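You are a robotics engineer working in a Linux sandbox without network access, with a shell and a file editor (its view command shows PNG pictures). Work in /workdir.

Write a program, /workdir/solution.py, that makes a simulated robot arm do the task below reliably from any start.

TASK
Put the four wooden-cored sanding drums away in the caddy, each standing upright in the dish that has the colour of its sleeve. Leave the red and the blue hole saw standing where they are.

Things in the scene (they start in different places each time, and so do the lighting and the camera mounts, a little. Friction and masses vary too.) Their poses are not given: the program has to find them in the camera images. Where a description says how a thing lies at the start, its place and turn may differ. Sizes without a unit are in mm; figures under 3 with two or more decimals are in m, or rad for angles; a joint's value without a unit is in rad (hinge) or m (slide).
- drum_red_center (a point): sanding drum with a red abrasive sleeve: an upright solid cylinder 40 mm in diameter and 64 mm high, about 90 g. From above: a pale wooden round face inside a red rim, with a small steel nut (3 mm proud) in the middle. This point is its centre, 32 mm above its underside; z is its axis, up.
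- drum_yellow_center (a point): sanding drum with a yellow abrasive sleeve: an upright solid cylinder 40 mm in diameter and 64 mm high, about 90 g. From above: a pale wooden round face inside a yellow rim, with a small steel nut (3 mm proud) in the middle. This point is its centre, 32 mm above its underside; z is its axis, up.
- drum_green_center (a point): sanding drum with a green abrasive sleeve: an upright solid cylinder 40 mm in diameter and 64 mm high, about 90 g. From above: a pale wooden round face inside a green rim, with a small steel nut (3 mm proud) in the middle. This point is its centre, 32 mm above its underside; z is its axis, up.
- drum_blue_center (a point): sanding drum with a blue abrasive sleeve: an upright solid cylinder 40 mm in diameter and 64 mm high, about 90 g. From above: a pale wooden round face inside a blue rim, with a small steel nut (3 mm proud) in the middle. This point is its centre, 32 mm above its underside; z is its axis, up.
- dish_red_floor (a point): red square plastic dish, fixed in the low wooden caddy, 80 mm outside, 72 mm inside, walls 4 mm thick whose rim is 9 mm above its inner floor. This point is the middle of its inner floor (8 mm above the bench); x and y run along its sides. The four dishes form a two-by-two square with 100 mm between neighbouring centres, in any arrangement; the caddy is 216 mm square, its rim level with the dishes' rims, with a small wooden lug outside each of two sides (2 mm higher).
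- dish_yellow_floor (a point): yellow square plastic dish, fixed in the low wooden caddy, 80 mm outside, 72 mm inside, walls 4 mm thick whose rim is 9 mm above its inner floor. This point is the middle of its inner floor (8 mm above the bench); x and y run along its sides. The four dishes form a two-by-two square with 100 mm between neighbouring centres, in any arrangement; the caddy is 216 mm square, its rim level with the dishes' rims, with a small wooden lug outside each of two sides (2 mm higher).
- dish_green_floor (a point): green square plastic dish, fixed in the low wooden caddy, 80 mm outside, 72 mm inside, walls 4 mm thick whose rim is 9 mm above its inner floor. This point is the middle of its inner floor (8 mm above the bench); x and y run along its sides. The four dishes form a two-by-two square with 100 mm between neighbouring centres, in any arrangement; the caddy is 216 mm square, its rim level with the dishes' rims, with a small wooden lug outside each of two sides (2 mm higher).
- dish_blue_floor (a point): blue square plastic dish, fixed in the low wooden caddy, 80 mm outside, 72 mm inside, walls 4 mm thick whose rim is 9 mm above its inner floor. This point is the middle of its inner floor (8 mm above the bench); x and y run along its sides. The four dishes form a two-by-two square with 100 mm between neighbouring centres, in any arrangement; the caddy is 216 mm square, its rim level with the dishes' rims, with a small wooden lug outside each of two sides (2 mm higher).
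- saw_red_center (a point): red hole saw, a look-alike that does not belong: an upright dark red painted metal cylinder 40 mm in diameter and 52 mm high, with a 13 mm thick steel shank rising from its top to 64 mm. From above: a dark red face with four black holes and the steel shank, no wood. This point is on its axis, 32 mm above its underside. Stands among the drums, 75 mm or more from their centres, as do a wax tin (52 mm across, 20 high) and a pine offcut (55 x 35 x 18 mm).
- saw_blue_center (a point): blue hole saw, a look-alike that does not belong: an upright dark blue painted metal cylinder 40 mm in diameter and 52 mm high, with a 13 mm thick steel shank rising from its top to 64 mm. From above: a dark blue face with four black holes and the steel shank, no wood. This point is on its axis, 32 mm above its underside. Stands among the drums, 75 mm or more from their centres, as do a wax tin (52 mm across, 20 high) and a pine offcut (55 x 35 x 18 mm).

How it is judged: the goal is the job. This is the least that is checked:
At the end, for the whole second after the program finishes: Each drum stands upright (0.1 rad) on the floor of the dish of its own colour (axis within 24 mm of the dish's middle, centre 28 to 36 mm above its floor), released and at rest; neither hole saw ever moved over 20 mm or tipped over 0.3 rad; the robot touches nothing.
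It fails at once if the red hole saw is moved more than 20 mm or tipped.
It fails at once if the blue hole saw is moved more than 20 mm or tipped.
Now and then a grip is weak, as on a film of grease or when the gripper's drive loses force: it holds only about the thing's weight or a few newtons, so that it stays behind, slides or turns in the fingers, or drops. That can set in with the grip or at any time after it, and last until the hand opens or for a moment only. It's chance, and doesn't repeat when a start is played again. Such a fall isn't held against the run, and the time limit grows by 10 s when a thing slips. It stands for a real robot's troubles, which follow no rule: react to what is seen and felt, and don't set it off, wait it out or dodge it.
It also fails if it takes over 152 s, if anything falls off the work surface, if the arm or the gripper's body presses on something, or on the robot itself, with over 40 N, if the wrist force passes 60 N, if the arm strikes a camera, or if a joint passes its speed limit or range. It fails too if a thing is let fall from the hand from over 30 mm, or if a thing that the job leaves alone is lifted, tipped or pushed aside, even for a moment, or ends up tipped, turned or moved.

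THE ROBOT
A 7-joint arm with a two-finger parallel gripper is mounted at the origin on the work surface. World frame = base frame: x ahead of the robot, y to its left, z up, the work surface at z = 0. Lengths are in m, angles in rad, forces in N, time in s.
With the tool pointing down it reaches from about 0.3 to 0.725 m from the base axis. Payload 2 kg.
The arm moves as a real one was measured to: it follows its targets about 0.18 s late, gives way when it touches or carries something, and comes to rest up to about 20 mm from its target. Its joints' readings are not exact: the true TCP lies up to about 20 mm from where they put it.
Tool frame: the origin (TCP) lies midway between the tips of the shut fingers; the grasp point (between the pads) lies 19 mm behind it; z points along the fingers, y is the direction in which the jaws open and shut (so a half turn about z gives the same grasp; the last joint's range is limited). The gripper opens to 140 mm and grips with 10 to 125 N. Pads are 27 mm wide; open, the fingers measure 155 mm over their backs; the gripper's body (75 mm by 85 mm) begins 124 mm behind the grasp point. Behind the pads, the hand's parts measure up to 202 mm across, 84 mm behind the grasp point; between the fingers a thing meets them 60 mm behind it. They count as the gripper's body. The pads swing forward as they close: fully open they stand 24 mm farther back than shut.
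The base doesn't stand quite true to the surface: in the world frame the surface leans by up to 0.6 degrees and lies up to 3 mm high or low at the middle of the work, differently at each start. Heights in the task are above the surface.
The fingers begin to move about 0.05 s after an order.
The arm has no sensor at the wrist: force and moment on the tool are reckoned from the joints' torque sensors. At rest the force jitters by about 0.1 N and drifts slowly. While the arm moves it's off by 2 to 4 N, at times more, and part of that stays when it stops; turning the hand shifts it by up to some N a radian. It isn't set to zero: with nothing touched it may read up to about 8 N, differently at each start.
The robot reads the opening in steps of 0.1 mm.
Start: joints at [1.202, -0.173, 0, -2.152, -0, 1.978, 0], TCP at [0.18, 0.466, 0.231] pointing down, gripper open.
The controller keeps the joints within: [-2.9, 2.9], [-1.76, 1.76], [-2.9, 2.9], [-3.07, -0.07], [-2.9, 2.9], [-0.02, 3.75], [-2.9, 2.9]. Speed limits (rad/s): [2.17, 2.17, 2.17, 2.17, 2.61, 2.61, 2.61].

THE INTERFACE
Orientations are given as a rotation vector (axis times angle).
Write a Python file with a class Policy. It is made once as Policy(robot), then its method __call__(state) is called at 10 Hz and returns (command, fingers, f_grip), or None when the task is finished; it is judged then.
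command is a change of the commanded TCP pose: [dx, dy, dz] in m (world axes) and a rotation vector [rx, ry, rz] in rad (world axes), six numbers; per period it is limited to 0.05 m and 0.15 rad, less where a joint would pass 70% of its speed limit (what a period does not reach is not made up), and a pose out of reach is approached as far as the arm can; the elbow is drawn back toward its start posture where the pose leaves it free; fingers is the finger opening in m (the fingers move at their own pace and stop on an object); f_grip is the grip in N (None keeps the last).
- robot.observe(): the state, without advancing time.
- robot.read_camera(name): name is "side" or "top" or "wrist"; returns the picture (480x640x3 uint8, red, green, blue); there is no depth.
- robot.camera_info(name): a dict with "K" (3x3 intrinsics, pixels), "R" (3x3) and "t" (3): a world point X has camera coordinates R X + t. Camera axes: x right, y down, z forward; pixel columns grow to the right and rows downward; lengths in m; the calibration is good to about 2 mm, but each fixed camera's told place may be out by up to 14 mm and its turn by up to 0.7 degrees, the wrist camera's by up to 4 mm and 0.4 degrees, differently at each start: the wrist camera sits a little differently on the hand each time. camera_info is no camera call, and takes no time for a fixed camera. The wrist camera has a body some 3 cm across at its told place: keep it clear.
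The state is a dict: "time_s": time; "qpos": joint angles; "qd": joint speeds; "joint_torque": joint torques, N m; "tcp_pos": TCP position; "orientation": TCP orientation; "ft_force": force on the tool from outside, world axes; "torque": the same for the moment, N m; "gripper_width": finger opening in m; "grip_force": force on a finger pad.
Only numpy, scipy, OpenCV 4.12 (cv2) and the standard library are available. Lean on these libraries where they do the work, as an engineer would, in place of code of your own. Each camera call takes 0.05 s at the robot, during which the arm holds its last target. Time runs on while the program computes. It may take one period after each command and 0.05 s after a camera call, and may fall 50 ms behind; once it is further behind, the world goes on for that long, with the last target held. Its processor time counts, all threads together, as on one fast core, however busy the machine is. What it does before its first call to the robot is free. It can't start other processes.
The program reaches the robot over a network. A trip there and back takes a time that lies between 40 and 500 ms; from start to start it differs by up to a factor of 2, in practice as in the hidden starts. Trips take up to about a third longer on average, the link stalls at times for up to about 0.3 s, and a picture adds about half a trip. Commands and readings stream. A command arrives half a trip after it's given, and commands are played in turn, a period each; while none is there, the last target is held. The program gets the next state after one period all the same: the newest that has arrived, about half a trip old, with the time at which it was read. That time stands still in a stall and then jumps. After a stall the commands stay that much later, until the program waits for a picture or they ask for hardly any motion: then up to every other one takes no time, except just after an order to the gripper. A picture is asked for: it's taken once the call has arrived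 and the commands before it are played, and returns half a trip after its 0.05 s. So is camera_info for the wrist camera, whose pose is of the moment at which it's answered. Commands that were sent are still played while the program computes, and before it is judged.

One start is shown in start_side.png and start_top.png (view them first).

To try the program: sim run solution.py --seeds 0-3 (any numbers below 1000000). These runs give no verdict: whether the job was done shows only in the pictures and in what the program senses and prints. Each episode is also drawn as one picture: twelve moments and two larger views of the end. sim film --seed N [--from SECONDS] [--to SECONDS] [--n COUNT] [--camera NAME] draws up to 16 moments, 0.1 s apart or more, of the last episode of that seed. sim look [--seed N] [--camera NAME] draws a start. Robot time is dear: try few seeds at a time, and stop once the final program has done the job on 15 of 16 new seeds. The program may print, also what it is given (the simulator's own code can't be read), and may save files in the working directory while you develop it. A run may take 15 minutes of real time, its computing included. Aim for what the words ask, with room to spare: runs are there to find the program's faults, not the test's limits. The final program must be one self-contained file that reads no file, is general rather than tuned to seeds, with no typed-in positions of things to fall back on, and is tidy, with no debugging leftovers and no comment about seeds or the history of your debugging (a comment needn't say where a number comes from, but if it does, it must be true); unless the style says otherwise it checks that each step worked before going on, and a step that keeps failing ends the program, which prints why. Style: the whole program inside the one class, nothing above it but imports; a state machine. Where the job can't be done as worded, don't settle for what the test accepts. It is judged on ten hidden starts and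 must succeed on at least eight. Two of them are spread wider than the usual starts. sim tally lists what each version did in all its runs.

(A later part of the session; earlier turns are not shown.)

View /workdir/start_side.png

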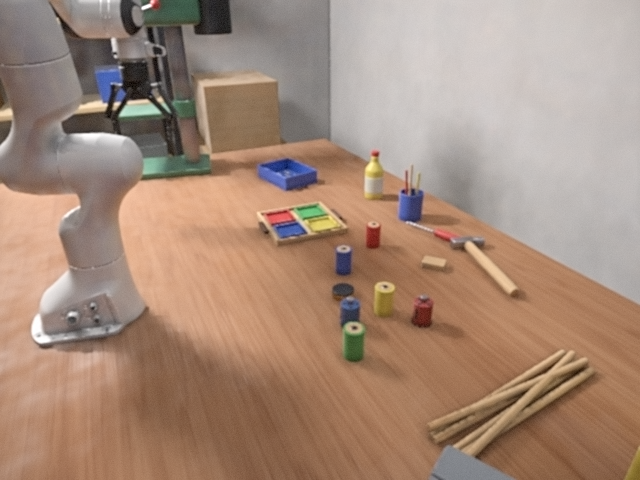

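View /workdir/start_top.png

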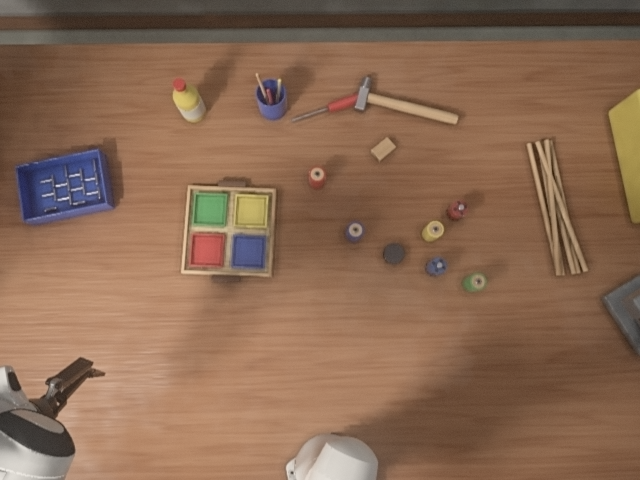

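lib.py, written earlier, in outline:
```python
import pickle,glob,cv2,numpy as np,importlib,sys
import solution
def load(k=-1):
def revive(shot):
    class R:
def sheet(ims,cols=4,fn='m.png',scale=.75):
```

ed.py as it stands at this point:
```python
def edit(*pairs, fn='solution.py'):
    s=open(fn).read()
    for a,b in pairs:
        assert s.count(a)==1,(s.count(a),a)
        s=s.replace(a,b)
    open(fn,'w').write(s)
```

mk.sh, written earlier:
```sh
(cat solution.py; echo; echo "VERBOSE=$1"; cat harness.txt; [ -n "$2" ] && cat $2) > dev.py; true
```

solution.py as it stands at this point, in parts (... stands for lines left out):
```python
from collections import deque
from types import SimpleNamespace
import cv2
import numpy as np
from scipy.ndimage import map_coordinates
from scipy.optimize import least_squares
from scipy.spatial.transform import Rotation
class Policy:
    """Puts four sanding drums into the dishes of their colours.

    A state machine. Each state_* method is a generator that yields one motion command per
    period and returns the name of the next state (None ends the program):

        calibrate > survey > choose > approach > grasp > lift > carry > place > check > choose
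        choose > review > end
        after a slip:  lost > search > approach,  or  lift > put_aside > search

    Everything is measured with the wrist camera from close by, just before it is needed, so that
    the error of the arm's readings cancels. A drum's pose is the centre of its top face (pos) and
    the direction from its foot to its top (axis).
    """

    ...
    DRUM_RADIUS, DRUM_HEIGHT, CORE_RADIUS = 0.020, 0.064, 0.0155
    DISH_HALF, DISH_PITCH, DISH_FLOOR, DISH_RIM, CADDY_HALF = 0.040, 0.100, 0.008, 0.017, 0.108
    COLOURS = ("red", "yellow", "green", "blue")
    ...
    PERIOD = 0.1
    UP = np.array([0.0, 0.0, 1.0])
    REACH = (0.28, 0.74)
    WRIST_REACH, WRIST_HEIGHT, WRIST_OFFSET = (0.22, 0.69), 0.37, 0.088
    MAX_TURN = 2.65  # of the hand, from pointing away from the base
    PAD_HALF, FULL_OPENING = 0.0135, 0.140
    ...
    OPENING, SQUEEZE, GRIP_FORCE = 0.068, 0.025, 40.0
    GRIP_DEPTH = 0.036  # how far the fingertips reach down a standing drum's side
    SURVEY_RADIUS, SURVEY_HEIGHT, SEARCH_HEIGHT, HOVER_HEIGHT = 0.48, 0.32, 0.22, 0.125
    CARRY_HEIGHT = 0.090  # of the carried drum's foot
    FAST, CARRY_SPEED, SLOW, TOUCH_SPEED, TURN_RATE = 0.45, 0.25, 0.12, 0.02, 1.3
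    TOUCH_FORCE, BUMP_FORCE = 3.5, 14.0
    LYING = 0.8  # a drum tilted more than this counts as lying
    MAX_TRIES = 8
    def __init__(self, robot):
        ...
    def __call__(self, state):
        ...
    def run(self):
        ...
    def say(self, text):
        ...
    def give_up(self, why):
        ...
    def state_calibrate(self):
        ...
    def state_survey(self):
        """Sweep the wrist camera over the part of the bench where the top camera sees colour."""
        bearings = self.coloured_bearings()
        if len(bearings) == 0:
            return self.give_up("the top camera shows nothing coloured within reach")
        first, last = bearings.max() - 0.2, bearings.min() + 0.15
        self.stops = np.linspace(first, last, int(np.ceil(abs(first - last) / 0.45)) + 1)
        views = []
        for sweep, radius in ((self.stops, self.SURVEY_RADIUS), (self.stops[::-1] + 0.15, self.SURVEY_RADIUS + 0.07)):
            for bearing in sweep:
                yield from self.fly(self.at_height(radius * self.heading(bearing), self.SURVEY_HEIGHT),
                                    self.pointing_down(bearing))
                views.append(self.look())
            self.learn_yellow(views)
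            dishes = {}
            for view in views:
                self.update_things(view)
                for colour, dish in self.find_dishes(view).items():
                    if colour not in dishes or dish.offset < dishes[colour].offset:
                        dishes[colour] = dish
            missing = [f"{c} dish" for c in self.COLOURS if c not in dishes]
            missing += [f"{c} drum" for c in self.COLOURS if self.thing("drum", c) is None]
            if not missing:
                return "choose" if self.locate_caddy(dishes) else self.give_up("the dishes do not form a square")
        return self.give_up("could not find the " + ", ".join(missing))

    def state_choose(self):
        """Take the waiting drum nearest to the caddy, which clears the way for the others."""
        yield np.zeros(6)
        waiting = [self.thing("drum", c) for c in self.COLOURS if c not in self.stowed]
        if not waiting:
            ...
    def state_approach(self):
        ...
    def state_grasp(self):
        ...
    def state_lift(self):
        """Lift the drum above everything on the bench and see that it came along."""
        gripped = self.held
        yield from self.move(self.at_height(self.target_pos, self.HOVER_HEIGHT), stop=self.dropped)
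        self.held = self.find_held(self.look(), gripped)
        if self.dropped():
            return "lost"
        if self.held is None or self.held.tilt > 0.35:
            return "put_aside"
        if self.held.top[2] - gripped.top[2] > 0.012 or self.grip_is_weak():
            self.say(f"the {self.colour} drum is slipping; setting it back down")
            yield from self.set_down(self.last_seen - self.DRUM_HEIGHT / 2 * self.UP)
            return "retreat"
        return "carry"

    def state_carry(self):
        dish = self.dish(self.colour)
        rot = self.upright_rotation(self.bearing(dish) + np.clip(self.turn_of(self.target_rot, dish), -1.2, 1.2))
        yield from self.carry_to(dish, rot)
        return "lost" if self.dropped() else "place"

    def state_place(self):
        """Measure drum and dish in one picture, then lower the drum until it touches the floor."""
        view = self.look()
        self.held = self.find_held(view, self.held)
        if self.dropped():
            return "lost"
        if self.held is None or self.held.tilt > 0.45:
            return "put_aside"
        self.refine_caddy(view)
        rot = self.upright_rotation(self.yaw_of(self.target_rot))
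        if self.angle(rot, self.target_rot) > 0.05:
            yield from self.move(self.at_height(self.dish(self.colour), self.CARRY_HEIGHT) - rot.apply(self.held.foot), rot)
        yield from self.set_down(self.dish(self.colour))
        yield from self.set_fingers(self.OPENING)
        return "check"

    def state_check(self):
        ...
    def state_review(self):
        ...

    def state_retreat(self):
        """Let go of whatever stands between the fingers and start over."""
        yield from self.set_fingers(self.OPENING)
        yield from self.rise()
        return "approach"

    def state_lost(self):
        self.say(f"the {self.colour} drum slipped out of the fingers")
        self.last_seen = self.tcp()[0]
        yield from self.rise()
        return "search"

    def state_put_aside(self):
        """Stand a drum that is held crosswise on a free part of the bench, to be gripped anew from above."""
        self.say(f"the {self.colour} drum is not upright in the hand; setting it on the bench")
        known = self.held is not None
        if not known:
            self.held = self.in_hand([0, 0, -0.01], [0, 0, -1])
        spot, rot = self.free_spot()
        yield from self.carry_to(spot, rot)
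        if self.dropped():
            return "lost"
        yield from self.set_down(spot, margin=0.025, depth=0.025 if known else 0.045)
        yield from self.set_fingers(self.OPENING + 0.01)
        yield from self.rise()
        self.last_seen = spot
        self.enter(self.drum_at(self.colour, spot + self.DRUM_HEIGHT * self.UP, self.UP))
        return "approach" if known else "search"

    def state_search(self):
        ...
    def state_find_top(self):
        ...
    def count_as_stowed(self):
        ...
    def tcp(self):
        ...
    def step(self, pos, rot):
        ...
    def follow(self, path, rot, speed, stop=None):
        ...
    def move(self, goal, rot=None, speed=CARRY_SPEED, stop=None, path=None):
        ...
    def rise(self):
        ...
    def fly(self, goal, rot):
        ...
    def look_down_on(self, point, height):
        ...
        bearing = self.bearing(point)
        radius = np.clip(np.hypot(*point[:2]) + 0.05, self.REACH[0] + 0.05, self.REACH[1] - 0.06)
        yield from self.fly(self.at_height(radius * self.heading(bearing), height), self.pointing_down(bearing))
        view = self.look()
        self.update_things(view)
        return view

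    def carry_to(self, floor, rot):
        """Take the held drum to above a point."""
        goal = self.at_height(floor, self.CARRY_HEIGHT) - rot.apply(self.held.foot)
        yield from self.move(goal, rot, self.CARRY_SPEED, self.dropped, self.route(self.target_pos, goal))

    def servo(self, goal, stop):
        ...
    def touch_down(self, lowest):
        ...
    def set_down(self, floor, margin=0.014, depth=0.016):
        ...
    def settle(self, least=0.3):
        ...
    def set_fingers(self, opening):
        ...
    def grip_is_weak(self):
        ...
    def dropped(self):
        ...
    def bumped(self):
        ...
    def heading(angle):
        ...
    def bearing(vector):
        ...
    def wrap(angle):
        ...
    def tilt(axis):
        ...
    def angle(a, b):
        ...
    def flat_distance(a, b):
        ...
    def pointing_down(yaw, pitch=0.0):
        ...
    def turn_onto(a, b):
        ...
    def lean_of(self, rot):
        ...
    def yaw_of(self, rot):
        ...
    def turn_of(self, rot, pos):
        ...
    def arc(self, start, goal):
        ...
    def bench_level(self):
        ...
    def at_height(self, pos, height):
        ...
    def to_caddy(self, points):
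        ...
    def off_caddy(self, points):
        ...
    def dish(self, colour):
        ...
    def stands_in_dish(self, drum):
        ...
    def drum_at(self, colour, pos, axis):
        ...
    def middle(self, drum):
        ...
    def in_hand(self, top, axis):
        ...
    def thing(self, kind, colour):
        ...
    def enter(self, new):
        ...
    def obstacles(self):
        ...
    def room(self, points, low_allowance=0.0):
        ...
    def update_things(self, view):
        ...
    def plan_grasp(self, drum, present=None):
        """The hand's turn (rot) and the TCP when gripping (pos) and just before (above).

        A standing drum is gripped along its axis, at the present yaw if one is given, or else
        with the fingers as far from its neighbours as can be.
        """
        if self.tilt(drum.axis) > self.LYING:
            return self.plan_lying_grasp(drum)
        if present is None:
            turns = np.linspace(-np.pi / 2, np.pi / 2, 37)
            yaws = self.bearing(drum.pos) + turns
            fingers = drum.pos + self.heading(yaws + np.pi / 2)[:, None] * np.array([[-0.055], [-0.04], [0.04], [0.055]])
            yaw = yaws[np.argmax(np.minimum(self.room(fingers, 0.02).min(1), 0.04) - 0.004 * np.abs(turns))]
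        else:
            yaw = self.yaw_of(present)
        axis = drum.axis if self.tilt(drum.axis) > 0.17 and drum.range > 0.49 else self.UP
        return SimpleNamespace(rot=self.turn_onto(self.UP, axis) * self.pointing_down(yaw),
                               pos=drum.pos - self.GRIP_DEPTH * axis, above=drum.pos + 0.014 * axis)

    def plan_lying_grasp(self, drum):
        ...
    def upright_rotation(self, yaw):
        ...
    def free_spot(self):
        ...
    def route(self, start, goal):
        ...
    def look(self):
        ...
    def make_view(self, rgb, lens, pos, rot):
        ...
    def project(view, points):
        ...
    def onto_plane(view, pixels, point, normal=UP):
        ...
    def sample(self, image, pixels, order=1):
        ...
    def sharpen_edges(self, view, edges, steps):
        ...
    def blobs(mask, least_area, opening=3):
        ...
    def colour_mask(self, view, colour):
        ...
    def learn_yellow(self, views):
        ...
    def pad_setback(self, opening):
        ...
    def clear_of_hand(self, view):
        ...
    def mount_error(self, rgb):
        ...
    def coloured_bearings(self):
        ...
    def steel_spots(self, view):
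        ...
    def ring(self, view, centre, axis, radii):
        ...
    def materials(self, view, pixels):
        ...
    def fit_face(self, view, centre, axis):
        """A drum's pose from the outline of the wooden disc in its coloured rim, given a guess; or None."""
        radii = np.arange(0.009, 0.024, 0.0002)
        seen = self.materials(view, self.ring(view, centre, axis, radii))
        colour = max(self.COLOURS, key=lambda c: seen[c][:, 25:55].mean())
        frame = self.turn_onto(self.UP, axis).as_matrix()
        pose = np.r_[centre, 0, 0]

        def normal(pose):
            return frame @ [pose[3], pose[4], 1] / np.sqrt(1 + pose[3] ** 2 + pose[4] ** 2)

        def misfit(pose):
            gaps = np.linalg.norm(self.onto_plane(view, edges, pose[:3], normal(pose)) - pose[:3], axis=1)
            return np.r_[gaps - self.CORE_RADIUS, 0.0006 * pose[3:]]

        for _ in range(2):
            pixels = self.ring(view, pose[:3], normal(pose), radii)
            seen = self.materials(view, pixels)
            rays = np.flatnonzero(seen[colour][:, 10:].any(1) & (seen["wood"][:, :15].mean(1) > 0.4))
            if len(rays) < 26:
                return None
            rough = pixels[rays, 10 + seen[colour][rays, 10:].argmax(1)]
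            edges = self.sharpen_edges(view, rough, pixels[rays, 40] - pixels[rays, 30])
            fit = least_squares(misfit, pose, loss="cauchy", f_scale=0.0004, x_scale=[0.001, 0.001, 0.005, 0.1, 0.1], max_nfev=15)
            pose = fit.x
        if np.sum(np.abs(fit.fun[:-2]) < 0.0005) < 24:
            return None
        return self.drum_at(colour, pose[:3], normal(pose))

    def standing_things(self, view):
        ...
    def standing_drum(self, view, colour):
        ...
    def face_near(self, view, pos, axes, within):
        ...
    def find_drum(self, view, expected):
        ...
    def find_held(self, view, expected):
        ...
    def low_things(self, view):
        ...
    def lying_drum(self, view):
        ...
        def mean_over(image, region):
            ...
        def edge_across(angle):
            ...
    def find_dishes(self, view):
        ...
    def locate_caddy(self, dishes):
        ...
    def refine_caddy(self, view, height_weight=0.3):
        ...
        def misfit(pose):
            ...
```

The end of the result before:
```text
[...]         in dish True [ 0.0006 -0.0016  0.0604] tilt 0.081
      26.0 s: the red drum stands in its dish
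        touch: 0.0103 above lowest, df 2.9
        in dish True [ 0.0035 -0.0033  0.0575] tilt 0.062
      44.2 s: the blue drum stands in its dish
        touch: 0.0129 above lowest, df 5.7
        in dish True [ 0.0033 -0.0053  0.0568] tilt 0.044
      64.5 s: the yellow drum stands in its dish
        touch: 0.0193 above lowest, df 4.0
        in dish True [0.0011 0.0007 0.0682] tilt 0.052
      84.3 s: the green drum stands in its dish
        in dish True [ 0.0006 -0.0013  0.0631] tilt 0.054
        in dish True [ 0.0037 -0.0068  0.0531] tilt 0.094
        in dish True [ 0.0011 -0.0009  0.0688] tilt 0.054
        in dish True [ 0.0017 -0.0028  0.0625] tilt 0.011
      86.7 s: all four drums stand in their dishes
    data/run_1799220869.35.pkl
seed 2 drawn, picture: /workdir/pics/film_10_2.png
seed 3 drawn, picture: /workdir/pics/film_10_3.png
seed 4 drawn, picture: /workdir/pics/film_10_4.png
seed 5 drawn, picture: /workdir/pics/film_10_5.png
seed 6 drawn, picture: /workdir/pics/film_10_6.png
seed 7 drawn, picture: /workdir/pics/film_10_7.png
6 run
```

```bash
cd /workdir; cat > an9.py <<'E'
from lib import *
for k,a,b in (('0733',59,63.5),('0725',58.6,64),('0648',11.8,14.2),('0947',31.5,36)):
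    log,sh=load(k); print(k)
    for n,st,tp,f in log:
        t=st['time_s']
        if a<t<b: print(' ',n,'%.2f'%t,st['tcp_pos'].round(3),'%.1f %.4f %.1f'%(st['ft_force'][2],st['gripper_width'],st['grip_force']),end=' |' if int(t*10+.5)%2 else '\n')
    print()
T=[]
for k in ('0733','0653','0725','0648','0947','0869'):
    log,sh=load(k)
    for i,s in enumerate(sh):
        p,v=revive(s)
        if s['name']=='lift':
            h=p.find_held(v,p.held); print(k,p.colour,'exp',p.held.top,'got',h and (h.top,round(h.axis[0],2)),'%.1f'%p.state['grip_force'])
        if s['name']=='review' and k in('0653','0725') and len(T)<(1 if k=='0653' else 2): T.append(cv2.resize(draw(s)[0:320,150:470],None,fx=3,fy=3))
    print('  foot',[round(st['tcp_pos'][2]-0,3) for (n,st,_,_),(m,_,_,_) in zip(log,log[1:]) if n=='place' and m=='check'], p.dish('red')[2])
sheet(T,2,scale=1)
E
python3 an9.py
```

View /workdir/m.png

View /workdir/pics/film_10_2.png

```text
0733
  grasp 59.07 [ 0.5   -0.321  0.074] -1.8 0.0680 0.0 |  grasp 59.17 [ 0.5   -0.322  0.06 ] -3.7 0.0680 0.0
  grasp 59.27 [ 0.5   -0.323  0.049] -2.6 0.0680 0.0 |  grasp 59.36 [ 0.5   -0.323  0.041] -3.2 0.0680 0.0
  grasp 59.45 [ 0.499 -0.322  0.038] -3.1 0.0680 0.0 |  grasp 59.57 [ 0.5   -0.322  0.039] -2.3 0.0680 0.0
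  grasp 59.67 [ 0.5   -0.322  0.039] -2.4 0.0680 0.0 |  grasp 59.77 [ 0.5   -0.321  0.039] -2.6 0.0680 0.0
  grasp 59.87 [ 0.501 -0.321  0.039] -2.5 0.0680 0.0 |  grasp 59.96 [ 0.501 -0.321  0.039] -2.3 0.0680 0.0
  grasp 60.04 [ 0.5   -0.321  0.039] -2.4 0.0680 0.0
  grasp 60.14 [ 0.5   -0.321  0.038] -2.5 0.0680 0.0 |  grasp 60.27 [ 0.499 -0.321  0.037] -2.7 0.0680 0.0 |  grasp 60.37 [ 0.499 -0.321  0.037] -2.5 0.0680 0.0
  grasp 60.45 [ 0.499 -0.321  0.036] -2.4 0.0680 0.0 |  grasp 60.57 [ 0.498 -0.321  0.036] -2.3 0.0680 0.0
  grasp 60.65 [ 0.498 -0.321  0.036] -2.5 0.0640 0.0 |  grasp 60.77 [ 0.499 -0.321  0.036] -2.3 0.0381 39.7
  grasp 60.86 [ 0.499 -0.321  0.037] -3.6 0.0381 39.7 |  grasp 60.96 [ 0.498 -0.32   0.036] -3.4 0.0381 39.6
  lift 61.04 [ 0.498 -0.32   0.036] -2.4 0.0381 39.7
  lift 61.17 [ 0.498 -0.32   0.036] -3.5 0.0391 17.1
  lift 61.27 [ 0.498 -0.32   0.036] -2.6 0.0397 5.7 |  lift 61.36 [ 0.498 -0.32   0.036] -2.6 0.0397 5.6
  lift 61.46 [ 0.498 -0.32   0.036] -3.3 0.0397 5.5 |  lift 61.57 [ 0.499 -0.321  0.039] -5.1 0.0397 5.2
  lift 61.67 [ 0.501 -0.322  0.047] -5.7 0.0397 4.3 |  lift 61.77 [ 0.502 -0.323  0.063] -4.9 0.0395 4.1
  lift 61.87 [ 0.504 -0.323  0.085] -3.7 0.0251 0.0 |  lift 61.96 [ 0.504 -0.323  0.105] -3.1 0.0250 0.0
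  lift 62.07 [ 0.504 -0.323  0.124] -2.6 0.0250 0.0 |  lift 62.13 [ 0.504 -0.323  0.13 ] -2.1 0.0250 0.0 |  lift 62.24 [ 0.504 -0.323  0.133] -2.7 0.0250 0.0
  search 62.37 [ 0.503 -0.322  0.133] -3.3 0.0250 0.0
  search 62.78 [ 0.503 -0.322  0.133] -3.3 0.0250 0.0
  search 62.90 [ 0.503 -0.322  0.133] -3.3 0.0250 0.0 |  search 62.99 [ 0.503 -0.322  0.133] -3.2 0.0411 0.0
  search 63.08 [ 0.503 -0.322  0.133] -3.9 0.0620 0.0 |  search 63.20 [ 0.505 -0.323  0.141] -5.0 0.0932 0.0
  search 63.29 [ 0.509 -0.325  0.153] -3.6 0.1161 0.0 |  search 63.40 [ 0.516 -0.328  0.17 ] -4.4 0.1395 0.0
  search 63.49 [ 0.522 -0.331  0.185] -3.5 0.1400 0.0 |
0725
  grasp 58.65 [ 0.414 -0.297  0.044] -0.4 0.0680 0.0 |  grasp 58.75 [ 0.415 -0.297  0.044] -0.1 0.0680 0.0
  grasp 58.85 [ 0.415 -0.297  0.043] 0.3 0.0680 0.0 |  grasp 58.95 [ 0.415 -0.297  0.042] 0.2 0.0680 0.0
  grasp 59.06 [ 0.415 -0.296  0.041] 0.1 0.0680 0.0 |  grasp 59.15 [ 0.415 -0.296  0.04 ] 0.4 0.0680 0.0
  grasp 59.25 [ 0.415 -0.296  0.04 ] 0.4 0.0621 0.0 |  grasp 59.35 [ 0.415 -0.296  0.041] 21.8 0.0383 39.2
  grasp 59.44 [ 0.416 -0.297  0.041] -1.0 0.0383 39.6
  lift 59.55 [ 0.416 -0.297  0.041] 1.1 0.0383 40.0
  lift 59.65 [ 0.416 -0.297  0.041] -0.3 0.0391 18.4 |  lift 59.75 [ 0.416 -0.297  0.041] -0.1 0.0391 17.5
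  lift 59.86 [ 0.416 -0.297  0.041] -0.0 0.0391 17.5 |  lift 59.95 [ 0.416 -0.297  0.042] -2.5 0.0391 17.4
  lift 60.05 [ 0.418 -0.298  0.048] -3.5 0.0391 17.4 |  lift 60.14 [ 0.419 -0.298  0.06 ] -3.7 0.0391 17.4 |  lift 60.24 [ 0.421 -0.299  0.081] -2.5 0.0391 17.4
  lift 60.36 [ 0.423 -0.299  0.107] -1.2 0.0391 17.4
  lift 60.45 [ 0.423 -0.299  0.123] -0.5 0.0391 17.5 |  lift 60.55 [ 0.423 -0.299  0.132] -0.7 0.0391 17.5
  lift 60.65 [ 0.422 -0.298  0.135] -1.2 0.0391 17.5 |  lift 60.75 [ 0.422 -0.298  0.134] -1.7 0.0391 17.5
  lift 61.07 [ 0.422 -0.298  0.134] -1.7 0.0391 17.5 |  lift 61.16 [ 0.422 -0.298  0.134] -1.8 0.0391 17.5
  lift 61.27 [ 0.421 -0.298  0.133] -0.9 0.0391 17.4 |  lift 61.37 [ 0.417 -0.299  0.129] -0.5 0.0391 17.4
  lift 61.46 [ 0.414 -0.299  0.121] -0.2 0.0391 17.4 |  lift 61.56 [ 0.412 -0.3    0.109] -1.6 0.0391 17.4
  lift 61.67 [ 0.411 -0.301  0.094] -0.8 0.0391 17.4 |  lift 61.77 [ 0.412 -0.301  0.084] -1.9 0.0391 17.4
  lift 61.86 [ 0.413 -0.302  0.076] -2.3 0.0391 17.4 |  lift 61.98 [ 0.413 -0.303  0.07 ] -2.2 0.0391 17.4
  lift 62.07 [ 0.414 -0.303  0.068] -1.8 0.0391 17.4 |  lift 62.17 [ 0.414 -0.304  0.067] -1.4 0.0391 17.4
  lift 62.26 [ 0.414 -0.304  0.067] -1.4 0.0391 17.4 |  lift 62.37 [ 0.415 -0.304  0.066] -1.2 0.0391 17.4
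  lift 62.47 [ 0.415 -0.305  0.064] -1.2 0.0391 17.4 |  lift 62.57 [ 0.415 -0.305  0.062] -1.2 0.0391 17.4
  lift 62.67 [ 0.415 -0.305  0.061] -1.2 0.0391 17.4 |  lift 62.77 [ 0.415 -0.305  0.06 ] -1.0 0.0391 17.4
  lift 62.88 [ 0.416 -0.305  0.059] -0.7 0.0391 17.4 |  lift 62.96 [ 0.416 -0.305  0.059] -0.9 0.0391 17.4
  lift 63.08 [ 0.416 -0.305  0.059] -0.8 0.0391 17.4 |  lift 63.17 [ 0.416 -0.305  0.058] -0.6 0.0391 17.4
  lift 63.26 [ 0.416 -0.306  0.058] -0.5 0.0391 17.4 |  lift 63.37 [ 0.417 -0.306  0.056] -0.7 0.0391 17.4
  lift 63.47 [ 0.417 -0.306  0.054] -0.5 0.0391 17.4 |  lift 63.57 [ 0.417 -0.306  0.052] -0.4 0.0391 17.4
  lift 63.67 [ 0.417 -0.306  0.05 ] -0.5 0.0391 17.4 |  lift 63.75 [ 0.417 -0.306  0.048] -1.1 0.0391 17.4
  lift 63.88 [ 0.417 -0.307  0.045] -0.4 0.0391 17.4 |  lift 63.97 [ 0.418 -0.307  0.044] -0.4 0.0391 17.4

0648
  grasp 11.81 [ 0.598 -0.179  0.046] -1.1 0.0680 0.0
  grasp 11.90 [ 0.597 -0.178  0.038] -1.3 0.0680 0.0 |  grasp 12.01 [ 0.597 -0.178  0.034] -0.8 0.0680 0.0
  grasp 12.11 [ 0.598 -0.178  0.034] -0.5 0.0680 0.0 |  grasp 12.21 [ 0.598 -0.178  0.035] -0.3 0.0680 0.0
  grasp 12.31 [ 0.598 -0.178  0.035] -0.4 0.0680 0.0 |  grasp 12.40 [ 0.598 -0.178  0.035] -0.5 0.0680 0.0
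  grasp 12.48 [ 0.598 -0.178  0.035] -0.5 0.0680 0.0 |  grasp 12.61 [ 0.598 -0.178  0.035] -0.5 0.0680 0.0
  grasp 12.71 [ 0.598 -0.178  0.035] -0.5 0.0680 0.0 |  grasp 12.79 [ 0.598 -0.178  0.035] -0.3 0.0680 0.0
  grasp 12.91 [ 0.599 -0.178  0.034] -0.4 0.0680 0.0 |  grasp 13.00 [ 0.599 -0.178  0.033] -0.4 0.0680 0.0
  grasp 13.11 [ 0.599 -0.178  0.032] -0.6 0.0680 0.0 |  grasp 13.20 [ 0.599 -0.178  0.032] -0.6 0.0680 0.0
  grasp 13.31 [ 0.599 -0.178  0.031] -0.7 0.0621 0.0 |  grasp 13.40 [ 0.599 -0.178  0.031] 5.6 0.0395 7.8
  grasp 13.51 [ 0.599 -0.178  0.032] 2.8 0.0384 40.3 |  grasp 13.59 [ 0.6   -0.178  0.032] 0.3 0.0384 39.8
  retreat 13.70 [ 0.599 -0.178  0.032] -0.9 0.0397 5.5 |  retreat 13.81 [ 0.599 -0.178  0.032] -1.2 0.0399 3.4
  retreat 13.91 [ 0.599 -0.178  0.032] -1.1 0.0458 0.0 |  retreat 14.01 [ 0.599 -0.178  0.031] -0.9 0.0674 0.0
  retreat 14.11 [ 0.599 -0.178  0.031] -1.1 0.0680 0.0 |
0947
  grasp 31.53 [ 0.602 -0.054  0.042] 1.3 0.0680 0.0 |  grasp 31.63 [ 0.602 -0.054  0.042] 1.1 0.0680 0.0
  grasp 31.73 [ 0.602 -0.054  0.042] 0.9 0.0680 0.0 |  grasp 31.83 [ 0.602 -0.053  0.042] 0.7 0.0680 0.0
  grasp 31.93 [ 0.602 -0.053  0.042] 0.6 0.0540 0.0 |  grasp 32.03 [ 0.603 -0.053  0.043] 1.0 0.0381 39.7
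  grasp 32.13 [ 0.602 -0.053  0.043] 0.0 0.0381 39.7 |  lift 32.23 [ 0.602 -0.053  0.042] 1.0 0.0390 21.1
  lift 32.34 [ 0.602 -0.053  0.042] 0.8 0.0394 12.4 |  lift 32.43 [ 0.602 -0.053  0.042] 1.4 0.0394 12.2
  lift 32.53 [ 0.602 -0.053  0.042] 1.9 0.0394 12.2 |  lift 32.63 [ 0.602 -0.053  0.043] -0.2 0.0394 12.0
  lift 32.73 [ 0.603 -0.053  0.045] -1.6 0.0394 12.0 |  lift 32.84 [ 0.606 -0.052  0.055] -1.6 0.0394 12.0
  lift 32.91 [ 0.608 -0.052  0.066] -2.2 0.0394 12.0 |  lift 33.03 [ 0.609 -0.052  0.093] -1.7 0.0394 12.0
  lift 33.12 [ 0.61  -0.051  0.112] -0.4 0.0394 12.0 |  lift 33.23 [ 0.61  -0.051  0.128] 0.1 0.0394 12.0
  lift 33.34 [ 0.609 -0.051  0.135] 0.3 0.0394 12.0 |  lift 33.43 [ 0.609 -0.051  0.135] -0.7 0.0394 12.0
  lift 33.83 [ 0.608 -0.051  0.135] -0.2 0.0394 12.0
  lift 33.93 [ 0.608 -0.051  0.135] -0.2 0.0394 12.0 |  lift 34.02 [ 0.607 -0.052  0.134] 1.0 0.0394 12.0
  lift 34.12 [ 0.603 -0.052  0.128] 1.3 0.0394 12.0 |  lift 34.21 [ 0.6   -0.053  0.12 ] 0.4 0.0394 12.0
  lift 34.33 [ 0.598 -0.054  0.106] 0.1 0.0394 12.0 |  lift 34.44 [ 0.597 -0.055  0.091] -0.2 0.0394 12.0
  lift 34.53 [ 0.598 -0.055  0.081] -0.1 0.0394 12.0 |  lift 34.63 [ 0.599 -0.055  0.072] -1.0 0.0394 12.0
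  lift 34.74 [ 0.599 -0.054  0.066] -0.6 0.0394 12.0 |  lift 34.83 [ 0.599 -0.054  0.065] -0.9 0.0394 12.0
  lift 34.93 [ 0.6   -0.054  0.065] -0.7 0.0394 12.0 |  lift 35.03 [ 0.6   -0.054  0.065] -0.5 0.0394 12.0
  lift 35.11 [ 0.6   -0.054  0.065] -0.5 0.0394 12.0 |  lift 35.23 [ 0.601 -0.054  0.063] -0.6 0.0394 12.0
  lift 35.33 [ 0.601 -0.054  0.062] -0.6 0.0394 12.0 |  lift 35.42 [ 0.601 -0.054  0.061] -0.9 0.0394 12.0
  lift 35.52 [ 0.601 -0.054  0.059] -1.0 0.0394 12.0 |  lift 35.62 [ 0.601 -0.054  0.058] -1.1 0.0394 12.0
  lift 35.73 [ 0.602 -0.055  0.058] -0.8 0.0394 12.0 |  lift 35.83 [ 0.602 -0.055  0.058] -0.9 0.0394 12.0
  lift 35.93 [ 0.602 -0.055  0.058] -0.8 0.0394 12.0 |
0733 red exp [-0.0012 -0.0007 -0.0344] got (array([-0.0024, -0.0002, -0.0338]), np.float64(-0.03)) 39.7
0733 green exp [-0.0011 -0.0002 -0.0364] got (array([-0.0025, -0.0002, -0.0356]), np.float64(-0.04)) 39.6
0733 blue exp [-0.0012 -0.0003 -0.0341] got None 0.0
0733 blue exp [-0.0012 -0.0005 -0.0346] got (array([-0.0025, -0.0002, -0.034 ]), np.float64(-0.04)) 39.7
0733 yellow exp [-0.0018 -0.0002 -0.0367] got (array([-0.0037, -0.0003, -0.0379]), np.float64(-0.04)) 39.6
  foot [np.float64(0.05), np.float64(0.049), np.float64(0.047), np.float64(0.042)] 0.01637418743277175
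0653 blue exp [-0.001   0.0012 -0.0295] got (array([-0.0016,  0.0002, -0.0306]), np.float64(-0.05)) 40.0
0653 green exp [-0.0015  0.0003 -0.0348] got (array([-0.0012, -0.0003, -0.035 ]), np.float64(-0.05)) 39.7
0653 red exp [-0.0014 -0.0003 -0.0334] got (array([-0.0024, -0.0003, -0.0329]), np.float64(-0.07)) 39.6
0653 yellow exp [-0.002   0.0007 -0.0283] got (array([-0.0029, -0.0001, -0.0311]), np.float64(-0.05)) 39.7
  foot [np.float64(0.045), np.float64(0.044), np.float64(0.045), np.float64(0.042)] 0.015817358741173036
0725 red exp [-0.0014  0.     -0.0351] got (array([-0.0021, -0.0004, -0.0338]), np.float64(-0.05)) 39.5
0725 yellow exp [-0.0009 -0.0003 -0.0344] got (array([-0.0016, -0.0005, -0.036 ]), np.float64(-0.05)) 39.5
0725 blue exp [-0.0012  0.001  -0.0343] got (array([-0.0012, -0.0001, -0.0337]), np.float64(-0.05)) 17.5
0725 blue exp [-0.0006 -0.0002 -0.0341] got (array([-0.0012, -0.0001, -0.0335]), np.float64(-0.06)) 39.7
0725 green exp [ 0.0007 -0.     -0.0351] got (array([ 0.0011, -0.0003, -0.0345]), np.float64(-0.06)) 39.4
  foot [np.float64(0.048), np.float64(0.042), np.float64(0.049), np.float64(0.049)] 0.01635733961764073
0648 yellow exp [-0.0014  0.0001 -0.0359] got (array([-0.0034, -0.0001, -0.039 ]), np.float64(0.02)) 39.5
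0648 red exp [-0.0012  0.0008 -0.0342] got (array([-0.0017, -0.    , -0.0343]), np.float64(-0.03)) 39.8
0648 green exp [-0.0008  0.0012 -0.0339] got (array([-0.0016, -0.0001, -0.0357]), np.float64(-0.01)) 39.6
0648 blue exp [-0.0011 -0.0003 -0.0342] got (array([-0.0024, -0.0002, -0.0354]), np.float64(-0.02)) 39.6
  foot [np.float64(0.039), np.float64(0.049), np.float64(0.045), np.float64(0.045)] 0.014664871599740444
0947 red exp [-0.0009 -0.0012 -0.0341] got (array([-0.0001, -0.0006, -0.0332]), np.float64(-0.02)) 39.7
0947 blue exp [-0.0022  0.0011 -0.0324] got (array([-0.0029, -0.0003, -0.032 ]), np.float64(-0.04)) 12.0
0947 blue exp [-0.0014 -0.0009 -0.0341] got (array([-0.0026, -0.0004, -0.0336]), np.float64(-0.04)) 39.6
0947 yellow exp [-0.0029 -0.0003 -0.0315] got (array([-0.004 , -0.0003, -0.0322]), np.float64(-0.05)) 11.4
0947 yellow exp [-0.0016 -0.0003 -0.0364] got (array([-0.0035, -0.0005, -0.0377]), np.float64(-0.05)) 39.5
0947 green exp [-0.0022  0.0004 -0.0319] got (array([-0.0026, -0.0003, -0.0319]), np.float64(-0.04)) 39.6
  foot [np.float64(0.051), np.float64(0.049), np.float64(0.042), np.float64(0.052)] 0.01574300240519515
0869 red exp [-0.0011  0.0002 -0.0349] got (array([-0.0019,  0.0001, -0.0347]), np.float64(-0.07)) 39.7
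0869 blue exp [-0.001   0.     -0.0341] got (array([-0.0017,  0.    , -0.0342]), np.float64(-0.06)) 39.6
0869 yellow exp [-0.0012 -0.0006 -0.0341] got (array([-0.0014, -0.0003, -0.0359]), np.float64(-0.04)) 39.6
0869 green exp [-0.0011  0.0014 -0.0349] got (array([-0.0019,  0.0002, -0.0353]), np.float64(-0.04)) 40.0
  foot [np.float64(0.046), np.float64(0.051), np.float64(0.045), np.float64(0.052)] 0.019773511297935996
```

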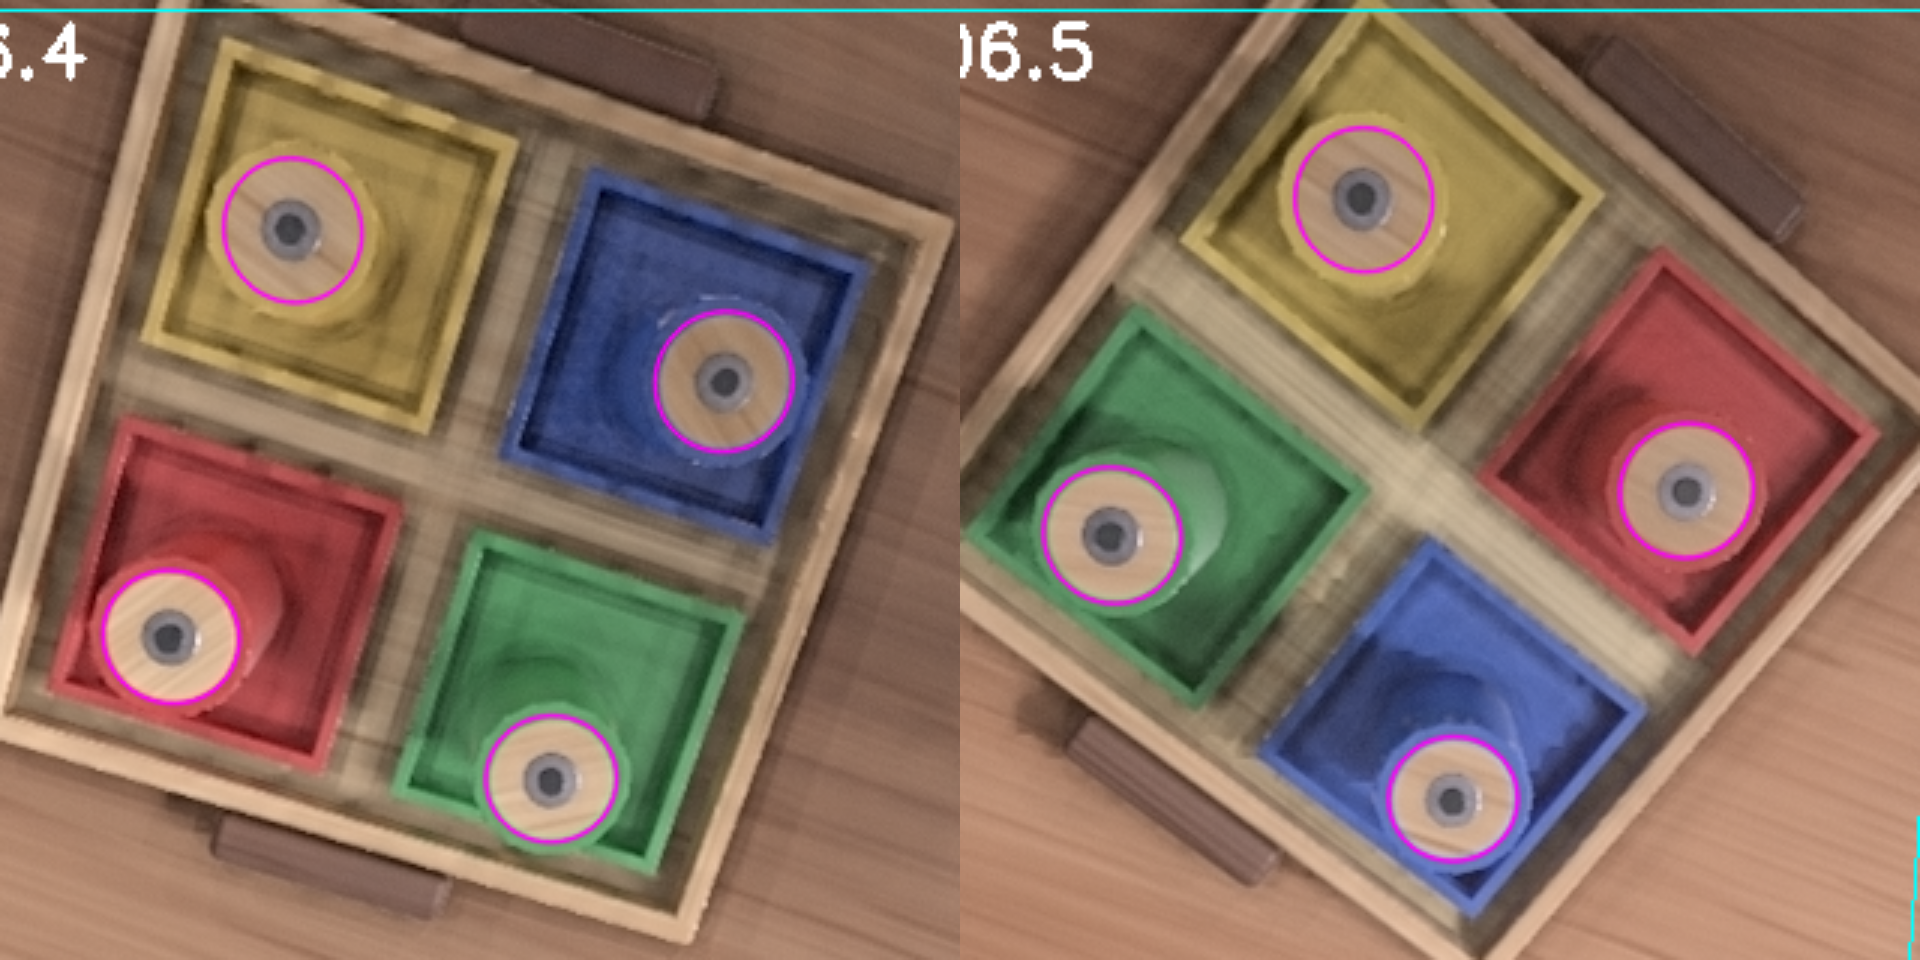

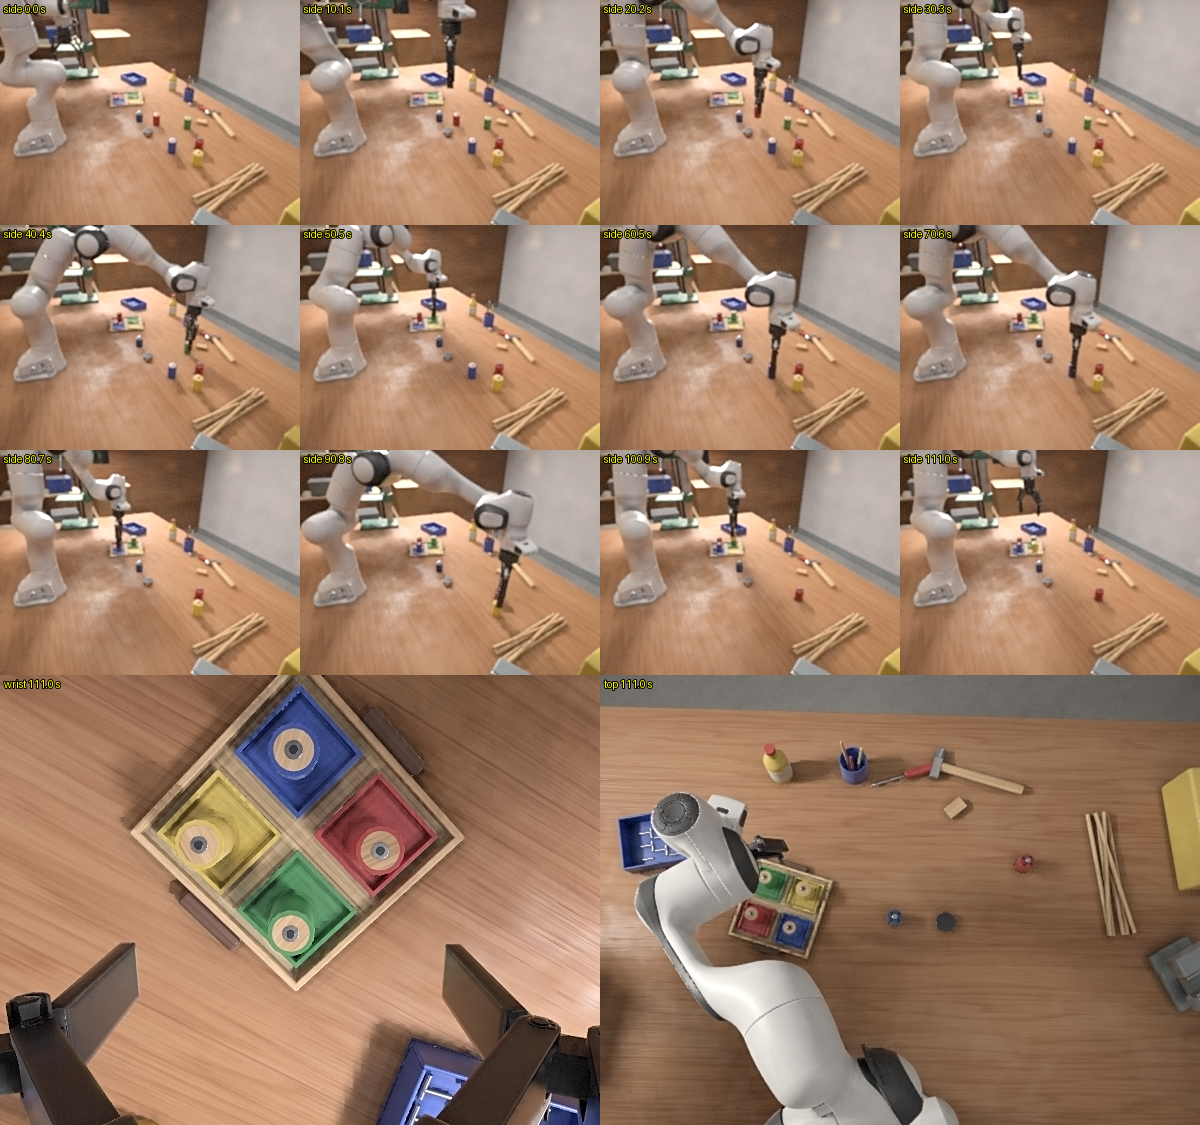

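```bash
cd /workdir; python3 - <<'E'
from ed import edit
edit(
('''            for view in views:
                self.update_things(view)
                for colour, dish in self.find_dishes(view).items():
                    if colour not in dishes or dish.offset < dishes[colour].offset:
                        dishes[colour] = dish
            missing = [f"{c} dish" for c in self.COLOURS if c not in dishes]
            missing += [f"{c} drum" for c in self.COLOURS if self.thing("drum", c) is None]
            if not missing:
                return "choose" if self.locate_caddy(dishes) else self.give_up("the dishes do not form a square")
        return self.give_up("could not find the " + ", ".join(missing))
''','''            for view in views:
                for colour, dish in self.find_dishes(view).items():
                    if colour not in dishes or dish.offset < dishes[colour].offset:
                        dishes[colour] = dish
            missing = [f"{c} dish" for c in self.COLOURS if c not in dishes]
            if missing:
                continue
            if not self.locate_caddy(dishes):
                return self.give_up("the dishes do not form a square")
            for view in views:
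                self.update_things(view)
            missing = [f"{c} drum" for c in self.COLOURS if self.thing("drum", c) is None]
            if not missing:
                return "choose"
        return self.give_up("could not find the " + ", ".join(missing))
'''),
('''        yield from self.move(self.at_height(self.target_pos, self.HOVER_HEIGHT), stop=self.dropped)
        self.held = self.find_held(self.look(), gripped)
''','''        yield from self.move(self.at_height(self.target_pos, self.HOVER_HEIGHT), stop=self.grip_is_weak)
        if self.grip_is_weak() and gripped.tilt < 0.35:
            return "regrip"
        yield from self.rise()
        self.held = self.find_held(self.look(), gripped)
'''),
('''        if self.held.top[2] - gripped.top[2] > 0.012 or self.grip_is_weak():
            self.say(f"the {self.colour} drum is slipping; setting it back down")
            yield from self.set_down(self.last_seen - self.DRUM_HEIGHT / 2 * self.UP)
            return "retreat"
        return "carry"

    def state_carry(self):
''','''        return "regrip" if self.held.top[2] - gripped.top[2] > 0.012 else "carry"

    def state_carry(self):
        """Take the drum to above its dish, unless the grip weakens where the bench below is free."""
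        def should_set_down():
            return self.grip_is_weak() and self.room(self.target_pos) > 0.055 and self.off_caddy(self.target_pos) > 0.045

'''),
('''        yield from self.carry_to(dish, rot)
        return "lost" if self.dropped() else "place"
''','''        while not self.dropped():
            yield from self.carry_to(dish, rot, lambda: self.dropped() or should_set_down())
            if should_set_down():
                self.last_seen = self.at_height(self.tcp()[0], self.DRUM_HEIGHT / 2)
                return "regrip"
            if self.flat_distance(self.target_pos, dish) < 0.03:
                return "place"
        return "lost"
'''),
('''    def state_lost(self):''','''    def state_regrip(self):
        """The drum is slipping: set it down where it is, to be gripped anew."""
        if not self.dropped():
            self.say(f"the {self.colour} drum is not held firmly; setting it down")
            floor = self.last_seen - self.DRUM_HEIGHT / 2 * self.UP
            yield from self.set_down(floor, margin=min(0.02, self.tcp()[0][2] - self.held.foot[2] - floor[2]), depth=0.018)
        if self.dropped():
            return "lost"
        self.enter(self.drum_at(self.colour, self.last_seen + self.DRUM_HEIGHT / 2 * self.UP, self.UP))
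        return "retreat"

    def state_lost(self):'''),
("self.carry_to(spot, rot)","self.carry_to(spot, rot, self.dropped)"),
("def carry_to(self, floor, rot):","def carry_to(self, floor, rot, stop):"),
("self.CARRY_SPEED, self.dropped, self.route","self.CARRY_SPEED, stop, self.route"),
('''        return self.drum_at(colour, pose[:3], normal(pose))
''','''        # A disc looks the same with its axis mirrored about the line of sight: take the one nearer the guess.
        sight = (view.pos - pose[:3]) / np.linalg.norm(view.pos - pose[:3])
        mirrored = 2 * (normal(pose) @ sight) * sight - normal(pose)
        return self.drum_at(colour, pose[:3], max(normal(pose), mirrored, key=lambda a: a @ axis))
'''),
("        after a slip:  lost > search > approach,  or  lift > put_aside > search","        a weak grip: regrip > retreat > approach;  a drop: lost > search > approach\n        a drum that has toppled: search > find_top > approach > grasp > lift > put_aside > approach"),
("        axis = drum.axis if self.tilt(drum.axis) > 0.17 and drum.range > 0.49 else self.UP","        axis = drum.axis if self.tilt(drum.axis) > 0.17 else self.UP"),
("        self.held = self.find_held(view, self.held)\n","        self.held = None if self.dropped() else self.find_held(view, self.held)\n"),
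)
E
cat > drop.txt <<'E'

H=Policy
class Policy(H):
    """dev only: forces drops near the caddy"""
    n=0; opened=0; done=()
    def __call__(s, st):
        out=super().__call__(st)
        if out is None: return None
        if s.name=='carry' and s.colour not in s.done and len(s.done)<2 and s.flat_distance(s.tcp()[0],s.dish(s.colour))<(0.06,0.12)[len(s.done)]:
            s.done+=(s.colour,); s.opened=4; print('FORCED DROP',st['time_s'])
        if s.opened:
            s.opened-=1; return out[0],0.05,out[2]
        return out
E
sh mk.sh 1 drop.txt; sim run dev.py --seeds 8
```

```text
seed 8: ran (79.33 s, 0.97 s of it while the program computed)
  peaks (forces smoothed over 0.04 s; joint_speed as a share of its limit): {'wrist_N': 5.08, 'joint_speed': 0.6}
  printed:
      [0.0] calibrate None [0.1799 0.4655 0.2295] w 0.1400 f 0.0
    mount err [-0.0015 -0.0018  0.004 ] trip 0.11
      [0.5] survey None [0.1799 0.4655 0.2295] w 0.1400 f 0.0
        caddy True [0.5034 0.2524 0.0261] [-0.0019 -0.0007  0.0091]
      [8.2] choose None [ 0.4105 -0.2567  0.3147] w 0.1400 f 0.0
        yellow 41.865402 ['l', 'l', 'd', 's', 'l', 'd', 's', 'd', 'd'] level 0.009
         low None [0.3879 0.2343 0.0291] 0.027
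         low None [ 0.4945 -0.196   0.0291] 0.025
         drum green [ 0.5554 -0.1619  0.0715] 0.020
         saw red [ 0.491  -0.1219  0.0731] 0.020
         low None [ 0.7395 -0.1441  0.0291] 0.029
         drum yellow [ 0.563  -0.4518  0.061 ] 0.020
         saw blue [ 0.6067 -0.3421  0.0731] 0.020
         drum blue [ 0.6442 -0.2537  0.0792] 0.020
         drum red [ 0.4183 -0.248   0.0749] 0.020
      [8.4] approach green [ 0.4099 -0.2577  0.315 ] w 0.1400 f 0.0
        face (array([ 0.5503, -0.1574,  0.0739]), array([ 0.0014,  0.0049, -0.0572]), array([-0.0287,  0.0328,  0.9991]))
        face (array([ 0.5502, -0.1561,  0.0731]), array([ 0.0006,  0.0009, -0.0149]), array([-0.0328,  0.0321,  0.9989]))
      [13.0] grasp green [ 0.5496 -0.157   0.088 ] w 0.0680 f 0.0
      [15.9] lift green [ 0.5505 -0.1559  0.0387] w 0.0381 f 39.8
        held (array([-0.0012, -0.0002, -0.0304]), 0.041)
      [17.3] carry green [ 0.5571 -0.1572  0.1315] w 0.0378 f 45.6
    FORCED DROP 20.4333
      [21.3] place green [0.5406 0.3117 0.1284] w 0.0250 f 0.0
      [21.7] lost green [0.5411 0.311  0.1281] w 0.0250 f 0.0
      21.7 s: the green drum slipped out of the fingers
      [21.7] search green [0.5411 0.311  0.1281] w 0.0250 f 0.0
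        lying 1.184714 (array([0.569 , 0.3007, 0.0391]), array([ 0.6428, -0.766 , -0.    ]))
      [23.6] find_top green [0.5843 0.336  0.2257] w 0.1400 f 0.0
      23.6 s: the green drum lies on its side
        face None
        face None
        face None
        face None
      [40.5] search green [0.5712 0.302  0.1261] w 0.0680 f 0.0
        lying 1.1350064 (array([0.57  , 0.2994, 0.0391]), array([ 0.6428, -0.766 , -0.    ]))
      [42.4] find_top green [0.5997 0.3212 0.2254] w 0.1400 f 0.0
      42.4 s: the green drum lies on its side
        face None
        face None
        face None
        face None
      [59.3] search green [0.5722 0.3006 0.1261] w 0.0680 f 0.0
        lying 1.118194 (array([0.5685, 0.298 , 0.0391]), array([ 0.6428, -0.766 , -0.    ]))
      [61.3] find_top green [0.6003 0.3196 0.2256] w 0.1400 f 0.0
      61.3 s: the green drum lies on its side
        face None
        face None
        face None
        face None
      78.0 s: giving up: cannot find the top of the lying green drum
    data/run_1799221213.56.pkl
seed 8 drawn, picture: /workdir/pics/film_11_8.png
1 run
```

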